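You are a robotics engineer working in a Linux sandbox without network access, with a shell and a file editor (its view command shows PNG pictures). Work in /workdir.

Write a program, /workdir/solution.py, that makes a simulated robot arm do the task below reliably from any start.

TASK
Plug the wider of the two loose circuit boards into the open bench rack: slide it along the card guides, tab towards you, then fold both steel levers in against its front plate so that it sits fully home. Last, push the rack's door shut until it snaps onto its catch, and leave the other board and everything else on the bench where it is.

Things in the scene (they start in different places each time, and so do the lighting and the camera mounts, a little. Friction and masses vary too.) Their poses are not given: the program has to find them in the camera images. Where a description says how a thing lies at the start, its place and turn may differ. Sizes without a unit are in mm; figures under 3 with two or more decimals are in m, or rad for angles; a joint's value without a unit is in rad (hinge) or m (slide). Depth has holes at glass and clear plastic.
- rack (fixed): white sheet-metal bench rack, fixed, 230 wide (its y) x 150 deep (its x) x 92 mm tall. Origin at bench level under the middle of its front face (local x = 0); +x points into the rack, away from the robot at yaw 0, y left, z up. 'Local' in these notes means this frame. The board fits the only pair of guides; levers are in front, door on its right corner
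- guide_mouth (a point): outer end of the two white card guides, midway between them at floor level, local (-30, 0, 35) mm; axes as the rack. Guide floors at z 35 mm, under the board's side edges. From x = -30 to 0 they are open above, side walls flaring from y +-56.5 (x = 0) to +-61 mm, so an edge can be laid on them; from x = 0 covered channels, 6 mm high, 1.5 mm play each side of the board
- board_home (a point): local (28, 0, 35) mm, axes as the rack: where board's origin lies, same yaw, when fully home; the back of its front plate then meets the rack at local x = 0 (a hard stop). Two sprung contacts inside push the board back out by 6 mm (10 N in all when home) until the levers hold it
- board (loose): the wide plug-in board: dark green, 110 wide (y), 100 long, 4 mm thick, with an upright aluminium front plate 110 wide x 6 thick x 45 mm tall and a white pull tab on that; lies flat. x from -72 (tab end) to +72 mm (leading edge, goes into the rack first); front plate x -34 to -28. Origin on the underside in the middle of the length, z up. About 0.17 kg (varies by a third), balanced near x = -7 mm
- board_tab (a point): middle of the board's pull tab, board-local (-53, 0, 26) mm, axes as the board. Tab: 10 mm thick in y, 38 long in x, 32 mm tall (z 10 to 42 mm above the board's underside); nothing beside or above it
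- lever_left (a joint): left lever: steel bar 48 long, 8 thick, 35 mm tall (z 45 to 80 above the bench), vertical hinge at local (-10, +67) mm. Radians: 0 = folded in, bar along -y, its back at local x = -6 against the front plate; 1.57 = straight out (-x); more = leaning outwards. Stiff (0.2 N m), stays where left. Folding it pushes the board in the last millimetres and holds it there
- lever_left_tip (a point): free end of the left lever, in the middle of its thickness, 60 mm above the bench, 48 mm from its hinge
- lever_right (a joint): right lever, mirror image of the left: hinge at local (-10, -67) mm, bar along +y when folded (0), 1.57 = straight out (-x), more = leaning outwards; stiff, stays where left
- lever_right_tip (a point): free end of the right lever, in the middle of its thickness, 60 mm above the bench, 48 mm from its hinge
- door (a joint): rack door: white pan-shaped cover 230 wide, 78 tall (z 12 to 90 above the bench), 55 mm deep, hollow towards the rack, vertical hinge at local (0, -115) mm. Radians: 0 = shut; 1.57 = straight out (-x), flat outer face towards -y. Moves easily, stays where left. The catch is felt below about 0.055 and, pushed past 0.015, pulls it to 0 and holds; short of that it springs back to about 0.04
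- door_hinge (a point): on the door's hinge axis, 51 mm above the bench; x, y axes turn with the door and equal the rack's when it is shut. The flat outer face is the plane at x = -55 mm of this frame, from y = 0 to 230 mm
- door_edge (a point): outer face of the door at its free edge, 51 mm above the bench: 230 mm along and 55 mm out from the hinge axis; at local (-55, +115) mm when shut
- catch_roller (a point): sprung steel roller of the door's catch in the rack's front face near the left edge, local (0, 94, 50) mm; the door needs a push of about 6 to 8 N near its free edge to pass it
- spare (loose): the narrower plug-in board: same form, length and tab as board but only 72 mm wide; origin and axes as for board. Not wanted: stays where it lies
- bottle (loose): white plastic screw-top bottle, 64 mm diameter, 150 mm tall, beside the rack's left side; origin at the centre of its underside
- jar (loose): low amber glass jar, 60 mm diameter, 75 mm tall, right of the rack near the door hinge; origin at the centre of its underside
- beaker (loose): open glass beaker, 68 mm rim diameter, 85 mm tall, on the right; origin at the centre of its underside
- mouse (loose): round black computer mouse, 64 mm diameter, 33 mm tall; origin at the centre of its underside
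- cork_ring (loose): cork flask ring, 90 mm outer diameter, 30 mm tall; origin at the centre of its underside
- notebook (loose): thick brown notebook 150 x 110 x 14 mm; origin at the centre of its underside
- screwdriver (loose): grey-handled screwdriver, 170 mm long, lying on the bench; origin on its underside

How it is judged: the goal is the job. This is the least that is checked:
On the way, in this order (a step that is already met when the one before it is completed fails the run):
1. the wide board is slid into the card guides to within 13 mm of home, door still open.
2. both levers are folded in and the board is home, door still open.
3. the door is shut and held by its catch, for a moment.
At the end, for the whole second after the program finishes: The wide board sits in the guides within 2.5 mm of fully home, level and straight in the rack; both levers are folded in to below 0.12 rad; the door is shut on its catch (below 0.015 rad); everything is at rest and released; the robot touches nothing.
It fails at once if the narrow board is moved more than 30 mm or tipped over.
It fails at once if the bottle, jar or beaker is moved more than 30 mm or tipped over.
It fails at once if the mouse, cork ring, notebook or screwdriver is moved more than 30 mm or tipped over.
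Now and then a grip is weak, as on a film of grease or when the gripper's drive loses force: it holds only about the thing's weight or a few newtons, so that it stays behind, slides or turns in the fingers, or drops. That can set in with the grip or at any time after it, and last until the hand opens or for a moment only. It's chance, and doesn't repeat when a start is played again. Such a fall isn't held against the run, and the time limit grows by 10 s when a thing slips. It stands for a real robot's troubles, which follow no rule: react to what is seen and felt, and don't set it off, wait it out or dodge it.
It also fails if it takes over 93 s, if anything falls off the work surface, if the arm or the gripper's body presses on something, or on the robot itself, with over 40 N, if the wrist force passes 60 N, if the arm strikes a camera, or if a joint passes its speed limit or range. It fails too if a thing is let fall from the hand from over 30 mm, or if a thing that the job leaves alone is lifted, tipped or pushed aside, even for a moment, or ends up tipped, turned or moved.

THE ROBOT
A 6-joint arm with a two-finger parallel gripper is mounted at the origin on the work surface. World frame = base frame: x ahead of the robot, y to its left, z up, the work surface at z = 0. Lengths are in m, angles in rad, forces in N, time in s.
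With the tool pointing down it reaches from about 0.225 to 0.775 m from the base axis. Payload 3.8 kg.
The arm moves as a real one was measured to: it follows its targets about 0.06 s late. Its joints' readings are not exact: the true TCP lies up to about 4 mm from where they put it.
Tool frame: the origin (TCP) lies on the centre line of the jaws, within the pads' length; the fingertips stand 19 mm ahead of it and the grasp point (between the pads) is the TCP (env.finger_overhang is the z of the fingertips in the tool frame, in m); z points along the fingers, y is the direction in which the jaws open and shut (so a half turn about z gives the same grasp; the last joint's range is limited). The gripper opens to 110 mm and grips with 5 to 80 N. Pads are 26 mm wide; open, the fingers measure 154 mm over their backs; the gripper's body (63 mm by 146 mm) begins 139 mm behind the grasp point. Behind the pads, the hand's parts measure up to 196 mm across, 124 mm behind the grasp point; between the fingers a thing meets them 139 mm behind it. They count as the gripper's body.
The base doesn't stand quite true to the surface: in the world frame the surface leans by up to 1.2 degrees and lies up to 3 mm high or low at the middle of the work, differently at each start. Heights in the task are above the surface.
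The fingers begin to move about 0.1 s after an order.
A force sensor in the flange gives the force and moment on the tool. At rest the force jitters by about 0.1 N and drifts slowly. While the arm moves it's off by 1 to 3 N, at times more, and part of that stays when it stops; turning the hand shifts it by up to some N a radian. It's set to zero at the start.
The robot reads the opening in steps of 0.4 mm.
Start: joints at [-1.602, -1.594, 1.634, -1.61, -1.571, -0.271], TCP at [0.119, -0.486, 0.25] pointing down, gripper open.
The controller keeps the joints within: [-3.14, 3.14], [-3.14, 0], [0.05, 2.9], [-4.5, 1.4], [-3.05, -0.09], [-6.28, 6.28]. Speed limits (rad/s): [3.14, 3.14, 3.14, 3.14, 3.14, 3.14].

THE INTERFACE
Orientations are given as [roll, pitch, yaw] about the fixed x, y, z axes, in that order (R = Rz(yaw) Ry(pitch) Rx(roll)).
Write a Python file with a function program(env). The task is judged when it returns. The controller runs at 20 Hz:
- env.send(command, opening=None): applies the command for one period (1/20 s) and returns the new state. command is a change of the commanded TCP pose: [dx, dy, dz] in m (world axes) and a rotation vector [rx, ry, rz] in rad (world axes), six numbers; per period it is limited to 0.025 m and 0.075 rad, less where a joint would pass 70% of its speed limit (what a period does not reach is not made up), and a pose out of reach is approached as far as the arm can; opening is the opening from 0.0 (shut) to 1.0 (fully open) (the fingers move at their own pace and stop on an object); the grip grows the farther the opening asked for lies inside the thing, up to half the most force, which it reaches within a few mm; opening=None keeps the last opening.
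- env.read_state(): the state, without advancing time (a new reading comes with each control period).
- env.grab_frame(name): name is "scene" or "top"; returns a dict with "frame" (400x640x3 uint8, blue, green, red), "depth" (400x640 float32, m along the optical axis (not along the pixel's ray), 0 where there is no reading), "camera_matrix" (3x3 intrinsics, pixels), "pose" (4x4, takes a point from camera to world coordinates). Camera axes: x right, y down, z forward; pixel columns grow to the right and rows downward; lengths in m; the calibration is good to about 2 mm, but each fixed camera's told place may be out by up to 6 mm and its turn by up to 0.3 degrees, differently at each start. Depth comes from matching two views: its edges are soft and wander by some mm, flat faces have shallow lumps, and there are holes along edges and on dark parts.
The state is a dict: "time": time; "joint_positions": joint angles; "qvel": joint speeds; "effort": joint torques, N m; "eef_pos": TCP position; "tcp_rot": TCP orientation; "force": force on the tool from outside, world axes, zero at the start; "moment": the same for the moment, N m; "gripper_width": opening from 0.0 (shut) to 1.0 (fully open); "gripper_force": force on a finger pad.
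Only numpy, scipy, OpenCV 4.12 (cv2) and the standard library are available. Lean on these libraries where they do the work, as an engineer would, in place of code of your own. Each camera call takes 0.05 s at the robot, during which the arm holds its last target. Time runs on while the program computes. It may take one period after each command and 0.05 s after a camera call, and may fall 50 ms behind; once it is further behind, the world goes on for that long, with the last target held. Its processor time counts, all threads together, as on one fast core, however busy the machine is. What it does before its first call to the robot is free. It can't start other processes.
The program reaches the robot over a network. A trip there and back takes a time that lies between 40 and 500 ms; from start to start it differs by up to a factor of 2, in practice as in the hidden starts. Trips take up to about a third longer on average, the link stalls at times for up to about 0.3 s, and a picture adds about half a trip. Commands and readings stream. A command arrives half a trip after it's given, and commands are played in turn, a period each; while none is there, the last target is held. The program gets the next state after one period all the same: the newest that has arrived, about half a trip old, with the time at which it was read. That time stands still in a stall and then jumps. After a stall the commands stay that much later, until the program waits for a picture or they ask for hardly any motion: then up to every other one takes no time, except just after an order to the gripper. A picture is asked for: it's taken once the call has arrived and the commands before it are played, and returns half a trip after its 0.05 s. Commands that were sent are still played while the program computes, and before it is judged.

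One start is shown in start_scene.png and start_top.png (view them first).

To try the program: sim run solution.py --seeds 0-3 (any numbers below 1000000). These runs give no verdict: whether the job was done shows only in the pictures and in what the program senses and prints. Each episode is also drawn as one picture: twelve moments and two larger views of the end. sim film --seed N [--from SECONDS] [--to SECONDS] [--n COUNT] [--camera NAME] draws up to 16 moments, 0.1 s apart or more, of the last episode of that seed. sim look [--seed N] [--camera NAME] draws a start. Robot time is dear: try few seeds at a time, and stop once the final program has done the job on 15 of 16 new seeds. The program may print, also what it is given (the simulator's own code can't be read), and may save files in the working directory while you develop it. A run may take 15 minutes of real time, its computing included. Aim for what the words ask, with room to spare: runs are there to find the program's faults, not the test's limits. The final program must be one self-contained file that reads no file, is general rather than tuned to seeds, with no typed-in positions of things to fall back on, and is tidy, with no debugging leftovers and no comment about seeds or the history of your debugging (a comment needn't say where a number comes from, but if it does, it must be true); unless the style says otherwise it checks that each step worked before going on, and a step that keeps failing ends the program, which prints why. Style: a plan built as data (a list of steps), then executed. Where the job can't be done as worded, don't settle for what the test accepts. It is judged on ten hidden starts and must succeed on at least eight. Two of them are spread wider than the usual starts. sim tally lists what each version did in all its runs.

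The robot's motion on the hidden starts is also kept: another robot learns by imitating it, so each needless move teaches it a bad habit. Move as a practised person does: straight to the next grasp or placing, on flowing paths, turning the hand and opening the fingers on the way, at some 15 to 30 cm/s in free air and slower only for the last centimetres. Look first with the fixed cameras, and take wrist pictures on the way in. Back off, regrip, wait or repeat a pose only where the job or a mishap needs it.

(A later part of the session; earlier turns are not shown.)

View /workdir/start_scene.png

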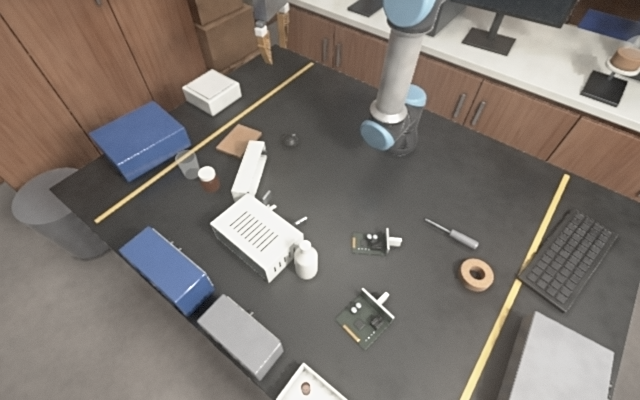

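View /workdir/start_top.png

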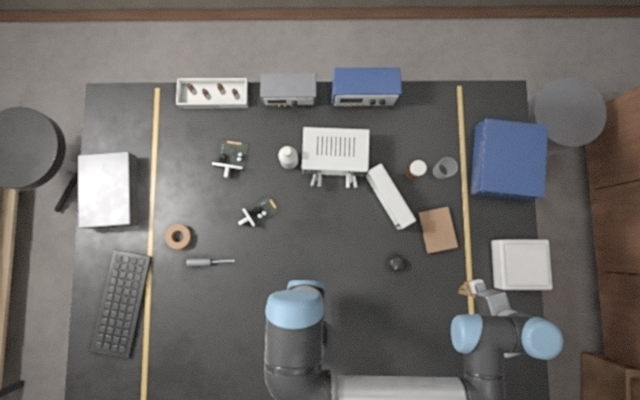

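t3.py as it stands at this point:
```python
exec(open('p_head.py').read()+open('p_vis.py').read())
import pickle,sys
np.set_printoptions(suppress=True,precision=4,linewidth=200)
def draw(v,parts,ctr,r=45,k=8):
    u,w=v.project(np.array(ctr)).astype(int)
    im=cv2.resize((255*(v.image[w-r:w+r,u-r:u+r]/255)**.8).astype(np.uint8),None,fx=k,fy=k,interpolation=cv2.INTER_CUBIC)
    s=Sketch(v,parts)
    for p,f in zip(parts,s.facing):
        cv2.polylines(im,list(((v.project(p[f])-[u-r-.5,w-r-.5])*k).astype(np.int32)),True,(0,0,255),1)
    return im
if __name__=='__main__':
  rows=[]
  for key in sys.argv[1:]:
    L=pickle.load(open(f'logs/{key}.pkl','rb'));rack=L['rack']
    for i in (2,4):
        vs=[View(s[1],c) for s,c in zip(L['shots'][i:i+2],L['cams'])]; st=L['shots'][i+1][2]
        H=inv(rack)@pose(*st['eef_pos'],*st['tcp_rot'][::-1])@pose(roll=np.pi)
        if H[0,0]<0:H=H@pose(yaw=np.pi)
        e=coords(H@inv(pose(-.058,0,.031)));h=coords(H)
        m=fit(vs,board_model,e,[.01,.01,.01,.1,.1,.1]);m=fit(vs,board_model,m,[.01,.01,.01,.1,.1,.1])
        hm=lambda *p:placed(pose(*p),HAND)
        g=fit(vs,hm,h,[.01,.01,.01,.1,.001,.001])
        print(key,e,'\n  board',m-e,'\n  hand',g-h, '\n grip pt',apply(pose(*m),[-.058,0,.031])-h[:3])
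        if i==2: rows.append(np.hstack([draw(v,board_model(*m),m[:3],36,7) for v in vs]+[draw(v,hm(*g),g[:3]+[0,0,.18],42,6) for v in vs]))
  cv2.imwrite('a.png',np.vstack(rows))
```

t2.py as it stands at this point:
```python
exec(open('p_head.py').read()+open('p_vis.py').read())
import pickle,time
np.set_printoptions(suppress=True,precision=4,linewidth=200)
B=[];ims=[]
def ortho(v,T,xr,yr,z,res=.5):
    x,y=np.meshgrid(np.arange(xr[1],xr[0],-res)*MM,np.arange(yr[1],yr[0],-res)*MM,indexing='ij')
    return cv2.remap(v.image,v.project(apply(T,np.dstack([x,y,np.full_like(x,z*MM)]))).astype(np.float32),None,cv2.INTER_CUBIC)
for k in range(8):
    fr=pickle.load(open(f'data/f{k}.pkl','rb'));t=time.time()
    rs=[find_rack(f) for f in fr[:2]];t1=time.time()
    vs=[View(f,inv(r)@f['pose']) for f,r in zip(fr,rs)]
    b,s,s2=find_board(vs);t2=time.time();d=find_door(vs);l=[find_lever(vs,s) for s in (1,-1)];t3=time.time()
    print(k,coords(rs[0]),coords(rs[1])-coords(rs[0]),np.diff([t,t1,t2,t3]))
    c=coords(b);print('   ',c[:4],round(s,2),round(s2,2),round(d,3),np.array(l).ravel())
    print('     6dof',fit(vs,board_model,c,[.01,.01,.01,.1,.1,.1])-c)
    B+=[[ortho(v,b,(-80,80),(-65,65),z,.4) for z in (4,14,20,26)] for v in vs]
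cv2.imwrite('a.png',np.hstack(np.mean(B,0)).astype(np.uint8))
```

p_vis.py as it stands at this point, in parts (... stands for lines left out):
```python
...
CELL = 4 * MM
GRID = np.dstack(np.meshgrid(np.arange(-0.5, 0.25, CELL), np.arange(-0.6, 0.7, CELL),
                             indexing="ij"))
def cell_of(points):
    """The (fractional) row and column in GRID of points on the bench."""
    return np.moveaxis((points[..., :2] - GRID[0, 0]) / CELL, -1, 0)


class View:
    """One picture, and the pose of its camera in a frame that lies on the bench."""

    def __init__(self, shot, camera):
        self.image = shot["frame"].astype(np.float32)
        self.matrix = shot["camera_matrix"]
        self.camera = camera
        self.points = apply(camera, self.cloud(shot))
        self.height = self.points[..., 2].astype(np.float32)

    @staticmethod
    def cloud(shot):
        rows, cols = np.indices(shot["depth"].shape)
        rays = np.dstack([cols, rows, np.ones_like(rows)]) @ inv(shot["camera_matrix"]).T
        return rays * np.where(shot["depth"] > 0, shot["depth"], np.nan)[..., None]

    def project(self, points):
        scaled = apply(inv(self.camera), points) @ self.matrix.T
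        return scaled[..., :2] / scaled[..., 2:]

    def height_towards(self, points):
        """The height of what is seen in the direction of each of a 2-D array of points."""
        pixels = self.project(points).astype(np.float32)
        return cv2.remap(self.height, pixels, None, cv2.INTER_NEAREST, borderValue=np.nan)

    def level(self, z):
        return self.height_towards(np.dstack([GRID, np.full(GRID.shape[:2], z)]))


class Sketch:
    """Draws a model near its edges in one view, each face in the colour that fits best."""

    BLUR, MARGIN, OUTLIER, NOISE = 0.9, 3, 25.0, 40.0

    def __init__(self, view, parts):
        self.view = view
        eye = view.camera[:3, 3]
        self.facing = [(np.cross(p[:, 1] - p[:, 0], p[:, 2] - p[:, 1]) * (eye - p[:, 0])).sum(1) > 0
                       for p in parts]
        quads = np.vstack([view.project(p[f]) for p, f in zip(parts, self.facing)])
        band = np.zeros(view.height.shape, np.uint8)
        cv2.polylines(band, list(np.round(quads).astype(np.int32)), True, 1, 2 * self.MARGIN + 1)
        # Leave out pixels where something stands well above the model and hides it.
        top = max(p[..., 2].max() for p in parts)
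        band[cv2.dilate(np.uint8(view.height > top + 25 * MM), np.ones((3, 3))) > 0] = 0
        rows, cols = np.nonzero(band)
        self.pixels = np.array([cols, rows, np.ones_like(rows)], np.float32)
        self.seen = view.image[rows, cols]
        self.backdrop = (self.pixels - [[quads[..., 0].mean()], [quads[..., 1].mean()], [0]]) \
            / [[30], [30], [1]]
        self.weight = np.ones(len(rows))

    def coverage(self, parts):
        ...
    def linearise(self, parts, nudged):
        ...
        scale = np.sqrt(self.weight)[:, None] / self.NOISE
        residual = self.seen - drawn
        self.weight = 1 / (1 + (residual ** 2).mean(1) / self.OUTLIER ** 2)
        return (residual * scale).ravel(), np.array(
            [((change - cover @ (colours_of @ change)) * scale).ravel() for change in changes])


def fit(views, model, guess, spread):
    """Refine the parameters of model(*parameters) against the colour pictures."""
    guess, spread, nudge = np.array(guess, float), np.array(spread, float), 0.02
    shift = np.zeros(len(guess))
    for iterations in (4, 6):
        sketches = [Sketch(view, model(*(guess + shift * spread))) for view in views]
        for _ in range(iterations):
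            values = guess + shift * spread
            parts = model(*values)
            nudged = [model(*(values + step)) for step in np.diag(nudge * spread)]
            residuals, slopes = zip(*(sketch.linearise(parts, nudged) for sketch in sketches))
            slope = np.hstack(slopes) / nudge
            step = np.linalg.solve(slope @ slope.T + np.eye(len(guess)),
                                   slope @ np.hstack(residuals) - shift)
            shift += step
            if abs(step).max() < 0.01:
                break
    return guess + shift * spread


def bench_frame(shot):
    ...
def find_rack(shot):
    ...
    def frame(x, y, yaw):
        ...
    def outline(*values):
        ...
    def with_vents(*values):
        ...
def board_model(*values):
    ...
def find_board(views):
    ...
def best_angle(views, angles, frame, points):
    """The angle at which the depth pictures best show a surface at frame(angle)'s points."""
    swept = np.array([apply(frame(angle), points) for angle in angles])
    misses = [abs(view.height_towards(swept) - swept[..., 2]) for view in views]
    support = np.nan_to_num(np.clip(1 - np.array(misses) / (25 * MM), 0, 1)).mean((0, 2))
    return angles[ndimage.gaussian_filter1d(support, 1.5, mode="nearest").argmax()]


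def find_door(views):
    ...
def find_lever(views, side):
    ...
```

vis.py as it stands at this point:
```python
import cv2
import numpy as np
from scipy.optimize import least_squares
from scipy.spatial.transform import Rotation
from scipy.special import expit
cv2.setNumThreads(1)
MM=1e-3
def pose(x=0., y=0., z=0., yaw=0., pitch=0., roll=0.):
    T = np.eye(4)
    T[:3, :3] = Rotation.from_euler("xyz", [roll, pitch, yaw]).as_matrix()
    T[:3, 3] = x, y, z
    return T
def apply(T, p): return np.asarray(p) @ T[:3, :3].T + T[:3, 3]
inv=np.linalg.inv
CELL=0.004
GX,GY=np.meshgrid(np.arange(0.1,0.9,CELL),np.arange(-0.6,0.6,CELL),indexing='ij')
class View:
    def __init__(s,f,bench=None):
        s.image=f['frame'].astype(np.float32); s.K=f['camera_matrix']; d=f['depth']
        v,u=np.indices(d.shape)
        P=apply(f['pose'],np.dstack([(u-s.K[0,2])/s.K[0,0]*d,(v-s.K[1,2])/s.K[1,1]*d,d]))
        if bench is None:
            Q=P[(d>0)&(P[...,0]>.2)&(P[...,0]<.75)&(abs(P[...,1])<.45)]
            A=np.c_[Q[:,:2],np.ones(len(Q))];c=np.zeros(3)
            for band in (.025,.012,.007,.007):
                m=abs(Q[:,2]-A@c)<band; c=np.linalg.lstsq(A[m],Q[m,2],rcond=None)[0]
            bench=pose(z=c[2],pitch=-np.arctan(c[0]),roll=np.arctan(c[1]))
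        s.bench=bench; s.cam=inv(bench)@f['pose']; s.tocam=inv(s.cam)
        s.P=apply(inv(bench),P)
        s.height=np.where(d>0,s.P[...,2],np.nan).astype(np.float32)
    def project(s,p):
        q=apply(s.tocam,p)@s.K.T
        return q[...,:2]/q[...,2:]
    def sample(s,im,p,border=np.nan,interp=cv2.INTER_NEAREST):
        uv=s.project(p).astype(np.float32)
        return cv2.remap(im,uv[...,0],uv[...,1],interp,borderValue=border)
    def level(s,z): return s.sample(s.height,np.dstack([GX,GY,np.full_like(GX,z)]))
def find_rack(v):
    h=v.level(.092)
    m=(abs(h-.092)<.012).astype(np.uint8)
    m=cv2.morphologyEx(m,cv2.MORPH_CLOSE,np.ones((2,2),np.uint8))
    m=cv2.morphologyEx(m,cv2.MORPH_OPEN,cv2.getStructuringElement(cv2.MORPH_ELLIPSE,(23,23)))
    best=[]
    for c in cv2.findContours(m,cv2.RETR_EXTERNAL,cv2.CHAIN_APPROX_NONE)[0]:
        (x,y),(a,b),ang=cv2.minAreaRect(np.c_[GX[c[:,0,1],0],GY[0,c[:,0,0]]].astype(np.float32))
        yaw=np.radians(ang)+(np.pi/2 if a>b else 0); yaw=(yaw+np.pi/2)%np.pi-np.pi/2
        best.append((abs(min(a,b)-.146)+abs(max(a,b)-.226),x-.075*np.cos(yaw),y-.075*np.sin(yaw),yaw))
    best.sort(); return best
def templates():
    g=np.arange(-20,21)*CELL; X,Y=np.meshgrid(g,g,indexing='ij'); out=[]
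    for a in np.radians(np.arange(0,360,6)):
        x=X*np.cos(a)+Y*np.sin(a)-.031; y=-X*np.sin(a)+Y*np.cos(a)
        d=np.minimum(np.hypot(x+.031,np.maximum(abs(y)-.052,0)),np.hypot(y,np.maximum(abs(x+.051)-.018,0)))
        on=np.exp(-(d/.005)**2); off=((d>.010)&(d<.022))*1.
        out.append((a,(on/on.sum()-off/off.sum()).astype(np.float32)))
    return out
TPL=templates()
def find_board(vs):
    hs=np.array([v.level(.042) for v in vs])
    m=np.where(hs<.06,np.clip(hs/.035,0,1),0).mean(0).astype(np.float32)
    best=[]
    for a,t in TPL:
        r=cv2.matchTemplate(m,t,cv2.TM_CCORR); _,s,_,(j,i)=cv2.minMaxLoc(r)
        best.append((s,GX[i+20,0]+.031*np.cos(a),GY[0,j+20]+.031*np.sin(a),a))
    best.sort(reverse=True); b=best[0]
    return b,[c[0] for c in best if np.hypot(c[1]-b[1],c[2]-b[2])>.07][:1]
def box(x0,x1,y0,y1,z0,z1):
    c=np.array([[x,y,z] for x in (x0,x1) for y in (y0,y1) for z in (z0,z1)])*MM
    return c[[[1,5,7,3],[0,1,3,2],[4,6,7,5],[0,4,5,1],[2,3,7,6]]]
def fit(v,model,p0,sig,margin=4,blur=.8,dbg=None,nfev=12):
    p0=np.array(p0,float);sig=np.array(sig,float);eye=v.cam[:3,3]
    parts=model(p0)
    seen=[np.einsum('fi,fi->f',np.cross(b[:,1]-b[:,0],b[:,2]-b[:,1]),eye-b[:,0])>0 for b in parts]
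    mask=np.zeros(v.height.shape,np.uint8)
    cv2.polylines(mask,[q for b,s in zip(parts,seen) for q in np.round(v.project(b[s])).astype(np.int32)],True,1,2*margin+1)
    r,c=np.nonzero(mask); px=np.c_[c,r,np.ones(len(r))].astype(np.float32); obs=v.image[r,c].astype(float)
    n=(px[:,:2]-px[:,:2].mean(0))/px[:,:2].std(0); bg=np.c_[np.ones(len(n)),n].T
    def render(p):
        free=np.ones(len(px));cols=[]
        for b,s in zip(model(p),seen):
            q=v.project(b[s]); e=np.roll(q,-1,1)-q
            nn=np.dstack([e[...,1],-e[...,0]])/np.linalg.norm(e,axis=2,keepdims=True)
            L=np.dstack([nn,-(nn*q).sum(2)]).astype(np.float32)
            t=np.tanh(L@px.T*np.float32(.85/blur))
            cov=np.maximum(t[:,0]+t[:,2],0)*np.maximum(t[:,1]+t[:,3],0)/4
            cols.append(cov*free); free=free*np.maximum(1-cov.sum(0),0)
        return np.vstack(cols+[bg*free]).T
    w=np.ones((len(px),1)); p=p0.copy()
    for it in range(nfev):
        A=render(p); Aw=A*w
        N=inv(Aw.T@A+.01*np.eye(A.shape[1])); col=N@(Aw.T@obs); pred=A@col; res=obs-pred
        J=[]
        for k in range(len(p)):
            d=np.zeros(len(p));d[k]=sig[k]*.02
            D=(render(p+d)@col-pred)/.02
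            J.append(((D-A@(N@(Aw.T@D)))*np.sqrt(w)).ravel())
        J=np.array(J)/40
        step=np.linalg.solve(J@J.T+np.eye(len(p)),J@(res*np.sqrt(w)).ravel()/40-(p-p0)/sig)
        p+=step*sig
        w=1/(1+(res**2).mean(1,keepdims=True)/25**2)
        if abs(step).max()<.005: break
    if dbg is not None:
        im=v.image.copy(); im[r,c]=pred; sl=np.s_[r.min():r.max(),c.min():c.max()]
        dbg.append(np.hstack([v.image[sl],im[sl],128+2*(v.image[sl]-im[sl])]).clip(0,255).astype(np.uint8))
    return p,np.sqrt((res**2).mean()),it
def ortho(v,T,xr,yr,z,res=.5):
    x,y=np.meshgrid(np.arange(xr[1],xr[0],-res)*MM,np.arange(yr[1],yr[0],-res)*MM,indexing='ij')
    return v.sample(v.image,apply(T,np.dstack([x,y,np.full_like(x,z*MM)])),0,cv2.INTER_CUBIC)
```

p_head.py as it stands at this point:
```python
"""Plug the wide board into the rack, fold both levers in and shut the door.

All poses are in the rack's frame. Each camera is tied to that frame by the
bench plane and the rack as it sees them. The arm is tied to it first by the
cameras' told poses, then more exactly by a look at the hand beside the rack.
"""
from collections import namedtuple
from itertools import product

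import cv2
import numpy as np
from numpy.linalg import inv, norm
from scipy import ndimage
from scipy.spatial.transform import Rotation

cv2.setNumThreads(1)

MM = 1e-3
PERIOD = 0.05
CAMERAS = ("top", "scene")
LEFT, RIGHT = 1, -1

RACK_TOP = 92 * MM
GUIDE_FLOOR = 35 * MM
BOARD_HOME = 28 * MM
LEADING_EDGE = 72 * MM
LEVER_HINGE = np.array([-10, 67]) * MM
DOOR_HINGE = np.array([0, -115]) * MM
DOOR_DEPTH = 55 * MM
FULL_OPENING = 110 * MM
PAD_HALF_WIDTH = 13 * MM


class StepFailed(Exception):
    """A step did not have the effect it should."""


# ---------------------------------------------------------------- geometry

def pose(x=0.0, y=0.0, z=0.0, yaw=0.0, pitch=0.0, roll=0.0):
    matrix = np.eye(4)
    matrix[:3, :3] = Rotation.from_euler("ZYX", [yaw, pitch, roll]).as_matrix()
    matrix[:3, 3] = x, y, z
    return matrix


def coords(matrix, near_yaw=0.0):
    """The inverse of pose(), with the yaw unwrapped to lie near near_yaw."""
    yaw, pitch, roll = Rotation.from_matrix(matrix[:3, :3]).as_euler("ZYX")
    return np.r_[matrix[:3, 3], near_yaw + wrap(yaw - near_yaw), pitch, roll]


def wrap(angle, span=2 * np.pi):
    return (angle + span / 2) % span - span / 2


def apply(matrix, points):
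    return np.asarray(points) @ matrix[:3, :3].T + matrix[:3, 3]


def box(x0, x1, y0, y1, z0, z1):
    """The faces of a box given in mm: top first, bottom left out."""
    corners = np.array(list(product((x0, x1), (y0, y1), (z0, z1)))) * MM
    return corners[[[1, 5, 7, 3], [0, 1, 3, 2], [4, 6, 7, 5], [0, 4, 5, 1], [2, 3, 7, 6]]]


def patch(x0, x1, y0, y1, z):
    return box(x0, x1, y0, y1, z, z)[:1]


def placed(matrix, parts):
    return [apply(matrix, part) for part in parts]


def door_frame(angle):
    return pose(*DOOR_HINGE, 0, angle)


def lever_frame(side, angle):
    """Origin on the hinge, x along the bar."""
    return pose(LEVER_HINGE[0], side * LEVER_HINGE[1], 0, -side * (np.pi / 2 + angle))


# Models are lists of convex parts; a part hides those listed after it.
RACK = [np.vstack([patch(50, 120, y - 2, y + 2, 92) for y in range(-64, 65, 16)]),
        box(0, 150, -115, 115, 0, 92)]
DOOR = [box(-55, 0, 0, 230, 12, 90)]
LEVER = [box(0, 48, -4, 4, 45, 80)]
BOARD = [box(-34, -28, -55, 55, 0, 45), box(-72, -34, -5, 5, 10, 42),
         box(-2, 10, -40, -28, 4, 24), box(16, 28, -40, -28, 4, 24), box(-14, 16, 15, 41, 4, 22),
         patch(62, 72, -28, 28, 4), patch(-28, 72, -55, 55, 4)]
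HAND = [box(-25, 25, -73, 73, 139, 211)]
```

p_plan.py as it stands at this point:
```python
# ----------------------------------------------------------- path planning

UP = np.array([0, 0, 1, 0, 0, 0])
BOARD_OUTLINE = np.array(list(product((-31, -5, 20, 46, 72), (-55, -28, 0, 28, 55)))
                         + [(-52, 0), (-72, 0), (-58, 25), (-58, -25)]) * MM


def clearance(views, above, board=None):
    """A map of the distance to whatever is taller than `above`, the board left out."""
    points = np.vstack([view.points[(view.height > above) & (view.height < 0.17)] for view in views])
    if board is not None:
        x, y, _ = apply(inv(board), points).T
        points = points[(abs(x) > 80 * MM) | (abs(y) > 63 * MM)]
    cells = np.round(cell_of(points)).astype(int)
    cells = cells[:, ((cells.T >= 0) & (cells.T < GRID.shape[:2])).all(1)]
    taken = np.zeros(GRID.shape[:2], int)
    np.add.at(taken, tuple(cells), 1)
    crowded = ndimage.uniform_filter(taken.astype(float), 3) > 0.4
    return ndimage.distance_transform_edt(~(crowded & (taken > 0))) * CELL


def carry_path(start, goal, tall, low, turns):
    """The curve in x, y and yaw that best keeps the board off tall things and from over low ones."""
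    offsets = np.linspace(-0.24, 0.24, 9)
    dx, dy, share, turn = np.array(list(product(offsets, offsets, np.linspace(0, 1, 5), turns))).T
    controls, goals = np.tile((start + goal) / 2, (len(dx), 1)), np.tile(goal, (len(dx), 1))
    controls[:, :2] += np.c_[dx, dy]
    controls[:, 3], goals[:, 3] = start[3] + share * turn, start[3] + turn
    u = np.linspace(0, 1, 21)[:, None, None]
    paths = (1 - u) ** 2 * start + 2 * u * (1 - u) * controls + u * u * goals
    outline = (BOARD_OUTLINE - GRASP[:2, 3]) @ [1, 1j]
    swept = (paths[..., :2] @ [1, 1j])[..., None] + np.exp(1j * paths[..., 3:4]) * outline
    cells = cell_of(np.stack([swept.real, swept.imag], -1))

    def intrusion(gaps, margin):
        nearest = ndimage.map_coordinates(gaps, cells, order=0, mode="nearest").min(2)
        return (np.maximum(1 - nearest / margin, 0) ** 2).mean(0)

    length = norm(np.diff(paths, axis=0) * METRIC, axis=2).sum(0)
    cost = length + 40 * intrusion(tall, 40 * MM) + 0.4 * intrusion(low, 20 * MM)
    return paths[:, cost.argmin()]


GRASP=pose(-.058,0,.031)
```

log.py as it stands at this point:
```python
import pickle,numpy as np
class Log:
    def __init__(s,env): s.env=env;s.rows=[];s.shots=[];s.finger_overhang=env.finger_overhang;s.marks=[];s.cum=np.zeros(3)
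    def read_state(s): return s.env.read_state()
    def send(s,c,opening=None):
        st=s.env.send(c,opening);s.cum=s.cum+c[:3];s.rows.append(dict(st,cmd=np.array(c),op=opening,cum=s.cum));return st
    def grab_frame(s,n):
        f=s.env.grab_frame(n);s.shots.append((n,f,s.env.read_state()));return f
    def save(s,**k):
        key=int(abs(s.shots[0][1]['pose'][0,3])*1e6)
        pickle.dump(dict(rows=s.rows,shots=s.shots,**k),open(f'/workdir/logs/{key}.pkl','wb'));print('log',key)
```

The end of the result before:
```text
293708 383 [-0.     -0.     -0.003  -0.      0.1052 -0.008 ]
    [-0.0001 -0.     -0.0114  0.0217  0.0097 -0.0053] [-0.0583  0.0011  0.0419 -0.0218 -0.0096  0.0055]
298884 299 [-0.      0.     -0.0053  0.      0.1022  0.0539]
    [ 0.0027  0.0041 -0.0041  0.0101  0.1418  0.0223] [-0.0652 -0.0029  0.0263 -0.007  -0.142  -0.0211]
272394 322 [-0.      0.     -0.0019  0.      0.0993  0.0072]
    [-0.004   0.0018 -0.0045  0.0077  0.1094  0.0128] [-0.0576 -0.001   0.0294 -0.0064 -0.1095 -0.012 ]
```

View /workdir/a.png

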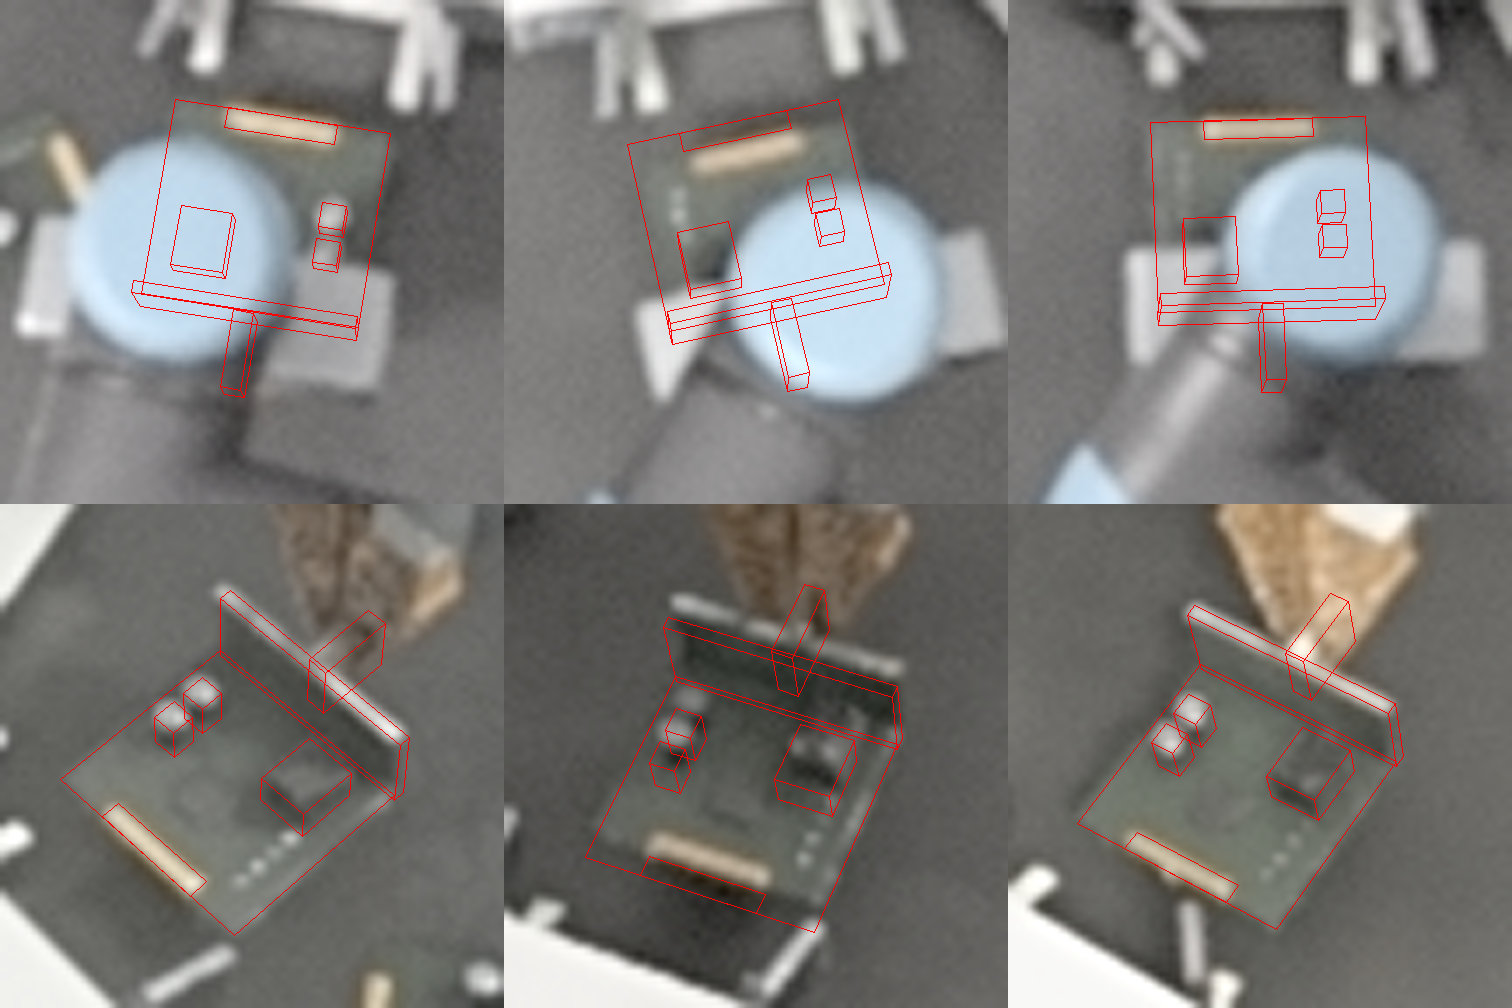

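```bash
cd /workdir; cat > x2.py <<'E'
import sys;sys.path.insert(0,'/workdir')
from log import Log
np.set_printoptions(suppress=True,precision=4,linewidth=200)
def plane(v,T):
    P=apply(inv(T),v.points[np.isfinite(v.height)])
    x,y,z=P.T; m=(x>-15e-3)&(x<.064)&(abs(y)<.048)&((x>.035)|((y>-.02)&(y<.008)))&(abs(z)<.04)
    P=P[m];A=np.c_[P[:,:2],np.ones(len(P))];k=np.ones(len(P),bool)
    for b in(.008,.005,.004):
        c=np.linalg.lstsq(A[k],P[k,2],rcond=None)[0];k=abs(A@c-P[:,2])<b
    return c
def program(env):
    env=Log(env)
    fr=[env.grab_frame(n) for n in CAMERAS]
    rs=[find_rack(f) for f in fr]; cams=[inv(r)@f['pose'] for f,r in zip(fr,rs)]
    vs=[View(f,c) for f,c in zip(fr,cams)]
    b=find_board(vs)[0]; rack=pose(*(coords(rs[0])+coords(rs[1]))/2)
    print(plane(vs[1],b))
    arm=Arm(env,rack)
    c=coords(b@GRASP); arm.face(c[3]); up=UP
    mid=(arm.target+c)/2; mid[:3]=-.25,0,.2
    arm.move(Via(mid,FAST,.2,.04),Via(c+up*.09,FAST,.05),Via(c+up*.03,BRISK))
    arm.settle()
    vs=[View(env.grab_frame(n),c) for n,c in zip(CAMERAS,cams)]
    h=arm.hand;g=fit(vs,lambda *p:placed(pose(*p),HAND),h,[.01,.01,.01,.1,.001,.001]);print('hand',g-h)
    off=np.r_[(g-h)[:3],0,0,0]
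    for x,z,v in[(-.053,.026,.02),(-.058,.031,.02),(-.052,.036,.02),(-.053,.026,.15)]:
        c=coords(b@pose(x,0,z))-off
        arm.move(Via(c,SLOW)); n=len(env.rows);arm.wait(lambda:0,1.0,0)
        arm.move(Via(c+up*.03,v));arm.wait(lambda:0,.6)
        print(x,z,v,plane(View(env.grab_frame('scene'),cams[1]),b@pose(z=.03)))
        for r in env.rows[n::3]: print('  ',round(r['time'],2),round((apply(inv(rack),r['eef_pos'])[2]-c[2])*1e3,1),(r['force']@(rack@b)[:3,:3]).round(1),(r['moment']@(rack@b)[:3,:3]).round(2),round(r['gripper_force'],1),round(r['gripper_width']*110,1))
        arm.move(Via(c,SLOW));arm.wait(lambda:0,.8,.03)
    env.save(rack=rack,cams=cams)
E
cat p_head.py p_vis.py p_arm.py p_plan.py x2.py > run.py; sim run run.py --seeds 3
```

```text
seed 3: ran (26.92 s, 0.35 s of it while the program computed)
  peaks (forces smoothed over 0.04 s; joint_speed as a share of its limit): {'wrist_N': 4.79, 'joint_speed': 0.23}
  printed:
    [-0.0028  0.0022  0.0039]
    hand [ 0.0023  0.0018  0.0025  0.028  -0.      0.0004]
    -0.053 0.026 0.02 [-0.0191  0.0138  0.0037]
       6.26 3.2 [-1.8  0.5 -0.1] [-0.03  0.06  0.  ] 0.0 40.2
       6.41 -0.2 [-1.6  0.4 -0.4] [-0.02  0.06 -0.  ] 0.0 40.2
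       6.55 -0.0 [-2.4  1.  -0.4] [ 0.13  0.19 -0.03] 40.9 7.8
       6.71 -0.0 [-1.8  0.  -0.4] [-0.11  0.05 -0.02] 40.0 7.8
       6.86 -0.0 [-1.9  0.2 -0.2] [-0.1   0.04 -0.01] 40.0 7.8
       7.0 -0.0 [-1.8  0.  -0.2] [-0.11  0.05 -0.02] 40.0 7.8
       7.16 -0.0 [-1.9  0.1 -0. ] [-0.11  0.05 -0.02] 40.0 7.8
       7.31 -0.0 [-1.9 -0.1 -0.4] [-0.11  0.04 -0.02] 40.0 7.8
       7.46 0.8 [-2.3  0.2 -1.7] [-0.01  0.15  0.  ] 40.0 7.8
       7.6 2.6 [-1.9 -0.2 -1.9] [-0.02  0.13 -0.  ] 40.0 7.8
       7.75 5.6 [-1.9  0.1 -2.4] [-0.03  0.14  0.  ] 40.0 7.8
       7.91 8.8 [-1.9 -0.2 -2.3] [-0.02  0.13  0.  ] 40.0 7.8
       8.06 11.8 [-1.8 -0.1 -2.2] [-0.02  0.13 -0.  ] 40.0 7.8
       8.21 14.7 [-2.4 -0.4 -2.9] [-0.02  0.14 -0.  ] 40.0 7.8
       8.36 17.7 [-1.8 -0.2 -2.3] [-0.02  0.14  0.01] 40.0 7.8
       8.5 20.6 [-2.2 -0.1 -2.6] [-0.02  0.14 -0.01] 40.0 7.8
       8.66 23.7 [-1.8  0.4 -2.5] [-0.02  0.12  0.01] 40.0 7.8
       8.81 26.7 [-1.9 -0.1 -2.4] [-0.03  0.14 -0.02] 40.0 7.8
       8.96 29.3 [-1.7  0.1 -2.3] [-0.02  0.12 -0.  ] 40.0 7.8
       9.1 29.9 [-1.7  0.3 -2.4] [-0.02  0.14  0.  ] 40.0 7.8
       9.26 29.8 [-1.9  0.3 -2.3] [-0.02  0.13 -0.01] 40.0 7.8
       9.41 29.8 [-1.8  0.4 -2.5] [-0.02  0.12 -0.  ] 40.0 7.8
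    -0.058 0.031 0.02 [-0.0129  0.02    0.0036]
       11.42 -2.2 [-1.9 -0.1 -0.5] [-0.01  0.08  0.01] 0.0 29.9
       11.57 0.1 [-2.2  0.2 -0.6] [-0.02  0.06  0.  ] 0.0 29.9
       11.72 0.0 [-2.1  0.2 -0. ] [-0.04  0.13 -0.01] 40.0 7.8
       11.87 0.0 [-2.2  0.  -0.3] [-0.03  0.14 -0.02] 40.0 7.8
       12.03 0.0 [-2.4  0.2 -0.2] [-0.04  0.14 -0.01] 40.0 7.8
       12.18 0.0 [-2.   0.4  0. ] [-0.03  0.14  0.  ] 40.0 7.8
       12.32 0.0 [-2.1  0.2 -0.4] [-0.03  0.14 -0.02] 40.0 7.8
       12.47 0.0 [-2.2  0.1 -0.2] [-0.04  0.13 -0.01] 40.0 7.8
       12.62 0.9 [-1.9 -0.3 -3. ] [-0.04  0.15  0.  ] 40.0 7.8
       12.78 3.8 [-1.9 -0.  -2.3] [-0.02  0.15  0.  ] 40.0 7.8
       12.93 6.8 [-1.7  0.1 -2.9] [-0.02  0.14 -0.  ] 40.0 7.8
       13.07 9.8 [-2.1 -0.2 -2.6] [-0.01  0.14  0.01] 40.0 7.8
       13.22 12.8 [-2.1 -0.  -2.2] [-0.04  0.13 -0.  ] 40.0 7.8
       13.38 15.8 [-1.3 -0.1 -2.2] [-0.02  0.13  0.  ] 40.0 7.8
       13.53 18.7 [-1.7  0.  -2.7] [-0.02  0.15  0.  ] 40.0 7.8
       13.68 21.7 [-1.8  0.  -2.5] [-0.04  0.14  0.  ] 40.0 7.8
       13.82 24.7 [-1.8 -0.4 -2.1] [-0.02  0.15 -0.  ] 40.0 7.8
       13.97 27.7 [-2.1  0.4 -2.6] [-0.03  0.14  0.  ] 40.0 7.8
       14.12 29.8 [-2.1  0.4 -2.1] [-0.03  0.13 -0.  ] 40.0 7.8
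       14.27 29.8 [-2.2  0.5 -2.4] [-0.02  0.14  0.  ] 40.0 7.8
       14.43 29.8 [-1.8  0.4 -2.5] [-0.03  0.15  0.  ] 40.0 7.8
       14.57 29.8 [-2.   0.4 -2.4] [-0.02  0.14 -0.01] 40.0 7.8
    -0.052 0.036 0.02 [-0.0141  0.0054  0.0039]
       16.59 -2.0 [-2.1  0.5 -0.5] [-0.01  0.02 -0.  ] 0.0 29.9
       16.74 0.1 [-2.1 -0.2 -0.6] [-0.02  0.04 -0.01] 0.0 29.9
       16.88 0.0 [-2.3  0.  -0.9] [-0.01  0.03  0.  ] 40.0 7.8
       17.04 -0.0 [-2.4  0.1 -0.7] [-0.03  0.02  0.01] 40.0 7.8
       17.19 -0.0 [-2.2  0.1 -0.6] [-0.02  0.02  0.  ] 40.0 7.8
       17.34 0.0 [-2.2  0.2 -0.7] [-0.02  0.02  0.01] 40.0 7.8
       17.49 0.0 [-2.2  0.2 -0.7] [-0.04  0.03  0.01] 40.0 7.8
       17.64 -0.0 [-2.3  0.2 -0.8] [-0.02  0.03  0.02] 40.0 7.8
       17.79 0.9 [-2.1  0.4 -2.7] [-0.02  0.14  0.01] 40.0 7.8
       17.94 3.8 [-1.8  0.2 -2.3] [-0.03  0.13  0.01] 40.0 7.8
       18.09 6.8 [-2.   0.2 -2.1] [-0.02  0.14  0.  ] 40.0 7.8
       18.23 9.6 [-1.4 -0.4 -2.1] [-0.03  0.12  0.01] 40.0 7.8
       18.39 12.8 [-1.8 -0.5 -2.1] [-0.03  0.12  0.01] 40.0 7.8
       18.54 15.7 [-1.7 -0.  -2.4] [-0.03  0.11 -0.  ] 40.0 7.8
       18.69 18.7 [-2.1  0.5 -2.7] [-0.03  0.12  0.  ] 40.0 7.8
       18.84 21.7 [-2.   0.4 -2.3] [-0.02  0.13  0.  ] 40.0 7.8
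       18.99 24.7 [-1.7  0.1 -2.5] [-0.03  0.13  0.01] 40.0 7.8
       19.13 27.5 [-1.9  0.3 -2.5] [-0.04  0.13  0.01] 40.0 7.8
       19.29 29.8 [-2.  -0.3 -1.8] [-0.03  0.14  0.01] 40.0 7.8
       19.44 29.8 [-1.9 -0.1 -1.9] [-0.02  0.13 -0.  ] 40.0 7.8
       19.59 29.8 [-1.8 -0.2 -2. ] [-0.02  0.13 -0.01] 40.0 7.8
       19.73 29.8 [-2.  -0.1 -2.1] [-0.03  0.13 -0.  ] 40.0 7.8
    -0.053 0.026 0.15 [-0.015   0.0191  0.0036]
       21.8 3.4 [-1.7 -0.3 -0.4] [-0.02  0.06 -0.  ] 0.0 29.9
       21.96 -0.2 [-2.  -0.1 -0.5] [-0.03  0.06  0.01] 0.0 29.9
       22.11 -0.0 [-1.3  0.1 -0.6] [-0.    0.    0.01] 40.0 7.8
       22.26 -0.0 [-1.6  0.3 -0.7] [-0.    0.    0.01] 40.0 7.8
       22.41 -0.0 [-1.6  0.3 -0.7] [-0.02  0.    0.02] 40.0 7.8
       22.56 -0.0 [-1.5  0.2 -0.6] [-0.02  0.    0.02] 40.0 7.8
       22.71 -0.0 [-1.7  0.4 -0.6] [-0.02  0.    0.02] 40.0 7.8
       22.86 -0.0 [-1.4  0.3 -0.8] [-0.02 -0.    0.02] 40.0 7.8
       23.01 2.6 [-1.3 -0.4 -3.7] [-0.04  0.16 -0.  ] 40.0 7.8
       23.15 16.1 [-1.3  0.  -2. ] [-0.02  0.15  0.  ] 40.0 7.8
       23.31 29.0 [-1.1 -0.  -1.2] [-0.01  0.1   0.01] 40.0 7.8
       23.46 30.0 [-1.5 -0.1 -2.4] [-0.03  0.13  0.  ] 40.0 7.8
       23.6 29.8 [-1.6 -0.2 -2.5] [-0.    0.12  0.  ] 40.0 7.8
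       23.76 29.8 [-1.6  0.1 -2.6] [-0.03  0.13  0.  ] 40.0 7.8
    log 272394
seed 3 drawn, picture: /workdir/pics/film_14_3.png
1 run
```

```bash
cd /workdir; python3 - <<'E'
v=open('p_vis.py').read()
v=v.replace('''    def height_towards(self, points):
        """The height of what is seen in the direction of each of a 2-D array of points."""
        pixels = self.project(points).astype(np.float32)
        return cv2.remap(self.height, pixels, None, cv2.INTER_NEAREST, borderValue=np.nan)
''','''    def sample(self, layer, points):
        """The layer's value in the direction of each of a 2-D array of points."""
        pixels = self.project(points).astype(np.float32)
        return cv2.remap(layer, pixels, None, cv2.INTER_NEAREST, borderValue=np.nan)

    def support(self, points, tolerance):
        """From 0 to 1, how well depth shows a surface at each row of points."""
        miss = abs(self.sample(self.height, points) - points[..., 2])
        return np.nan_to_num(np.clip(1 - miss / tolerance, 0, 1)).mean(1)

    def faces_camera(self, faces):
        return (normals_of(faces) * (self.camera[:3, 3] - faces[:, 0])).sum(1) > 0
''')
v=v.replace("self.height_towards(np.dstack","self.sample(self.height, np.dstack")
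v=v.replace('''        eye = view.camera[:3, 3]
        self.facing = [(np.cross(p[:, 1] - p[:, 0], p[:, 2] - p[:, 1]) * (eye - p[:, 0])).sum(1) > 0
                       for p in parts]
''','''        self.facing = [view.faces_camera(part) for part in parts]
''')
v=v.replace("0.9, 3, 25.0, 40.0","0.9, 3, 25.0, 150.0")
v=v.replace('''        self.height = self.points[..., 2].astype(np.float32)
''','''        self.height = self.points[..., 2].astype(np.float32)
        self.gold = cv2.GaussianBlur(self.image[..., 2] - self.image[..., 0], (3, 3), 0)
''')
v=v.replace('''def fit(views''','''class Relief:
    """Compares the insides of a model's faces with the depth in one view."""

    OUTLIER, NOISE = 6 * MM, 15 * MM

    def __init__(self, view, parts):
        faces = np.vstack(parts)
        labels = np.zeros(view.height.shape, np.uint8)
        for index in np.flatnonzero(view.faces_camera(faces))[::-1]:
            corners = np.round(view.project(faces[index])).astype(np.int32)
            cv2.fillConvexPoly(labels, corners, int(index) + 1)
        inner = cv2.morphologyEx(labels, cv2.MORPH_GRADIENT, np.ones((5, 5))) == 0
        inner &= (labels > 0) & np.isfinite(view.height)
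        self.points, self.faces = view.points[inner], labels[inner] - 1

    def distances(self, parts):
        faces = np.vstack(parts)
        return ((self.points - faces[self.faces, 0]) * normals_of(faces)[self.faces]).sum(1)

    def linearise(self, parts, nudged):
        residual = self.distances(parts)
        scale = 1 / (1 + (residual / self.OUTLIER) ** 2) / self.NOISE
        return residual * scale, np.array([(residual - self.distances(other)) * scale
                                           for other in nudged])


def fit(views''')
v=v.replace("against the colour pictures","against colour and depth")
v=v.replace("sketches = [Sketch(view, model(*(guess + shift * spread))) for view in views]","parts = model(*(guess + shift * spread))\n        terms = [kind(view, parts) for view in views for kind in (Sketch, Relief)]")
v=v.replace("sketch.linearise(parts, nudged) for sketch in sketches","term.linearise(parts, nudged) for term in terms")
v=v.replace('''    misses = [abs(view.height_towards(swept) - swept[..., 2]) for view in views]
    support = np.nan_to_num(np.clip(1 - np.array(misses) / (25 * MM), 0, 1)).mean((0, 2))
''','''    support = sum(view.support(swept, 25 * MM) for view in views)
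''')
v=v.replace('''def find_board(''','''def best_board_pose(views, poses):
    """Which of the poses best explains the board's surface and its gold connector, and how well."""
    def marks(xs, ys):
        points = np.array(list(product(xs, ys, [4]))) * MM
        return points @ poses[:, :3, :3].transpose(0, 2, 1) + poses[:, None, :3, 3]

    across = range(-24, 25, 12)
    surface = np.hstack([marks((36, 48, 60), range(-45, 46, 15)), marks((-10, 5, 20), (-14, -4, 6))])
    connector, beside = marks([67], across), marks((57, 77), across)
    scores = np.nan_to_num([
        view.support(surface, 12 * MM)
        + np.clip(view.sample(view.gold, connector).mean(1)
                  - view.sample(view.gold, beside).mean(1), 0, 60) / 40 for view in views])
    best = scores.sum(0).argmax()
    return best, scores[:, best].max()


def find_hand(views, expected):
    """How far the gripper's body lies from where it is expected."""
    def model(x, y, z, yaw):
        return placed(pose(*expected + [x, y, z, yaw, 0, 0]), HAND)

    return fit(views, model, np.zeros(4), [5 * MM, 5 * MM, 4 * MM, 0.02])


def find_held_board(views, hand):
    """The pose of the board, which may have slid or turned between the jaws; None if it's gone."""
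    def frame(x, z, pitch, y=0.0, yaw=0.0):
        return hand @ pose(x, y, z, yaw, pitch) @ inv(GRASP)

    best, score = best_board_pose(views, hand @ SLIPPED_POSES)
    r=fit(views, lambda *v: placed(frame(*v), BOARD), [*SLIPS[best], 0, 0],
                      [4 * MM, 3 * MM, 0.03, 2 * MM, 0.015])
    return frame(*r),score,SLIPS[best],r


def find_board(''')
v=v.replace('''def best_board_pose(''','''SLIPS = np.array(list(product(np.arange(-12, 13, 3) * MM, np.arange(-16, 5, 4) * MM,
                              np.arange(-0.1, 0.7, 0.025))))
SLIPPED_POSES = np.array([pose(x, 0, z, 0, pitch) @ inv(GRASP) for x, z, pitch in SLIPS])


def best_board_pose(''')
open('p_vis.py','w').write(v)
h=open('p_head.py').read()
h=h.replace('''def placed(''','''def normals_of(faces):
    normals = np.cross(faces[:, 1] - faces[:, 0], faces[:, 2] - faces[:, 1])
    return normals / norm(normals, axis=1, keepdims=True)


def placed(''')
h=h.replace("patch(-28, 72, -55, 55, 4)]","box(-28, 72, -55, 55, 0, 4)]")
h+='''# The hand on the board's tab, in the board's frame.
GRASP = pose(-55 * MM, 0, 27 * MM)


'''
open('p_head.py','w').write(h)
s=open('p_plan.py').read().replace("GRASP=pose(-.058,0,.031)\n","");open('p_plan.py','w').write(s)
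E
cat > t5.py <<'E'
from t3 import *
import time
rows=[]
def H_of(rack,st):
    H=inv(rack)@pose(*st['eef_pos'],*st['tcp_rot'][::-1])@pose(roll=np.pi)
    return coords(H@pose(yaw=np.pi) if H[0,0]<0 else H)
for key in ('293708','298884','272394'):
    L=pickle.load(open(f'logs/{key}.pkl','rb'));rack=L['rack']
    vs=[View(s[1],c) for s,c in zip(L['shots'][2:4],L['cams'])];h=H_of(rack,L['shots'][3][2]);t=time.time()
    g=find_hand(vs,h);print(key,g,find_hand(vs[1:],h),time.time()-t)
    H=pose(*h+np.r_[g,0,0])
    if key=='272394':
        for s in L['shots'][4:]:
            v=[View(s[1],L['cams'][1])];h=H_of(rack,s[2]);g=find_hand(v,h);print('  ',g,*find_held_board(v,pose(*h+np.r_[g,0,0]))[1:])
        continue
    t=time.time();b,*r=find_held_board(vs,H);print('  ',*r,apply(b,[.072,0,0]),time.time()-t); b2,*r=find_held_board(vs[1:],H);print('  ',*r,apply(b2,[.072,0,0]))
    rows.append(np.vstack([draw(v,placed(b,BOARD),b[:3,3],36,7) for v in vs]))
cv2.imwrite('a.png',np.hstack(rows))
for fr,st in pickle.load(open('e1.pkl','rb')):
    vs=[View(f,c) for f,c in zip(fr,L['cams'])];h=H_of(rack,st);print(h,find_hand(vs,h),find_hand(vs[1:],h))
E
OMP_NUM_THREADS=1 python3 t5.py;  OMP_NUM_THREADS=1 python3 t2.py | head -24; OMP_NUM_THREADS=1 python3 t5.py >/dev/null
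```

View /workdir/a.png

```text
293708 [-0.0001  0.003   0.0015  0.004 ] [-0.      0.0035  0.0016  0.0008] 0.04372048377990723
   1.4217053584401884 [0.009 0.    0.15 ] [ 0.0078 -0.0014  0.1442  0.0012  0.0084] [-0.0726  0.0058  0.0459] 0.08829712867736816
   1.4217053584401884 [0.009 0.    0.15 ] [ 0.008  -0.0016  0.138   0.0013  0.0094] [-0.0722  0.0061  0.0465]
298884 [-0.0011  0.0067 -0.0009  0.0029] [-0.0018  0.0061 -0.0009 -0.0004] 0.038715362548828125
   1.1848985331176398 [0.   0.   0.15] [ 0.0001 -0.0008  0.1324  0.001   0.0092] [-0.0809  0.0093  0.0456] 0.08119559288024902
   1.2258521480286233 [-0.003  0.     0.15 ] [-0.0001 -0.0012  0.128   0.0009  0.0083] [-0.0809  0.0091  0.0457]
272394 [0.0013 0.0017 0.0021 0.0234] [0.001  0.0009 0.0013 0.0204] 0.0437932014465332
   [0.0015 0.0007 0.0016 0.0111] 1.5645828292308945 [0.    0.004 0.025] [-0.001   0.0029  0.0241  0.0004  0.007 ]
   [0.0012 0.0007 0.002  0.0155] 1.578677779930209 [ 0.003 -0.008 -0.05 ] [ 0.0035 -0.0071 -0.0312  0.0001  0.0054]
   [0.0011 0.0009 0.0016 0.0133] 1.5945694876213148 [ 0.    -0.004  0.05 ] [-0.0014 -0.0054  0.0362  0.0002  0.0073]
   [0.0015 0.0006 0.0012 0.0089] 1.5757893411588424 [-0.003 -0.004 -0.05 ] [-0.002  -0.0023 -0.0411  0.0003  0.0104]
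[-0.2807  0.0712  0.1496 -0.0321  0.0189 -0.0037] [0.0032 0.0012 0.0032 0.0119] [ 0.0026 -0.0003  0.0022  0.0044]
[-0.2105  0.1187  0.0781 -0.0321  0.0189 -0.0037] [0.0037 0.0019 0.0031 0.0053] [ 0.0032  0.0007  0.0025 -0.0009]
[-0.2105  0.1187  0.0781  1.5387  0.0037  0.0189] [ 0.002  -0.      0.0029  0.0132] [ 0.0014 -0.0009  0.0026  0.0189]
[-0.2055  0.2686  0.0876 -0.8176  0.0107 -0.016 ] [ 0.0017  0.0009  0.0024 -0.0054] [ 0.0012  0.0005  0.0019 -0.0043]
[-0.0706  0.4144  0.0946 -0.8176  0.0107 -0.016 ] [ 0.0011  0.001   0.0025 -0.0128] [ 0.0011  0.001   0.0025 -0.0128]
0 [ 0.6359 -0.0102  0.0001 -0.1959  0.0039  0.0128] [-0.014  -0.0023  0.0035 -0.0021  0.0045  0.0004] [0.1254 0.1858 0.0388]
    [-0.201   0.3208  0.     -2.313 ] 0.5 0.21 1.936 [1.8    1.7902 1.6    1.6216]
     6dof [-0.0004 -0.0002 -0.001   0.0002 -0.0057  0.0054]
1 [ 0.5786 -0.0444 -0.0011  0.1799  0.0159  0.0076] [ 0.0067 -0.0091 -0.0049 -0.0011 -0.0001 -0.0027] [0.1136 0.1935 0.046 ]
    [0.0769 0.321  0.     2.1768] 0.46 0.27 2.106 [1.84   1.7992 1.6    1.5996]
     6dof [-0.0002  0.      0.0005 -0.0007 -0.0021  0.0082]
2 [ 0.6538 -0.0137  0.0093 -0.1606 -0.0049  0.0163] [-0.0065  0.0049 -0.011  -0.0015  0.0045  0.0038] [0.1301 0.2074 0.0389]
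    [-0.0774  0.3518  0.      1.385 ] 0.58 0.28 2.02 [1.84   1.872  1.64   1.6471]
     6dof [-0.0007 -0.0001 -0.0007 -0.0031  0.008   0.0164]
3 [ 0.6345 -0.1152  0.0058  0.0335 -0.0179  0.0022] [ 0.0022  0.007  -0.0006 -0.0022 -0.0022  0.0018] [0.1366 0.2105 0.0399]
    [-0.0445  0.3702  0.      0.0133] 0.53 0.27 2.043 [1.84   1.8046 1.64   1.7044]
     6dof [-0.      0.0003 -0.0004 -0.0036 -0.0027  0.0182]
4 [ 0.6039  0.0244 -0.0045 -0.1739  0.014  -0.0058] [-0.0012  0.0001  0.005   0.0101  0.      0.0012] [0.1165 0.1885 0.0389]
    [-0.1084  0.3064  0.     -1.8567] 0.53 0.21 2.082 [1.72   1.6855 1.68   1.6894]
     6dof [-0.0009 -0.0009 -0.0021  0.0021 -0.0191  0.0096]
5 [ 0.6374 -0.0737 -0.0009 -0.0916  0.0016  0.0175] [ 0.0036 -0.0008  0.0038  0.011   0.0027 -0.0019] [0.1324 0.2005 0.0454]
    [-0.1104  0.1558  0.      0.7681] 0.44 0.24 2.088 [1.76   1.7232 1.48   1.5807]
     6dof [-0.0003  0.     -0.0012 -0.0029 -0.0168  0.0097]
6 [ 0.577   0.0079 -0.0018 -0.0475  0.0127 -0.0005] [ 0.0031  0.0013 -0.0007  0.0002  0.0009  0.004 ] [0.1134 0.1758 0.0428]
    [-0.0257  0.3073  0.     -2.8899] 0.57 0.32 2.117 [1.6    1.6476 1.76   1.7826]
     6dof [-0.0008 -0.0004 -0.0006  0.0027 -0.0136  0.006 ]
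7 [ 0.577  -0.0196  0.0035 -0.1059 -0.0109  0.016 ] [-0.0041  0.0041  0.0008 -0.0078  0.0067  0.0021] [0.1348 0.1996 0.0404]
    [-0.0398  0.3395  0.     -2.3523] 0.6 0.25 2.121 [1.84   1.7691 1.68   1.7539]
     6dof [-0.0003 -0.0004 -0.001   0.0005 -0.0058  0.0156]
```

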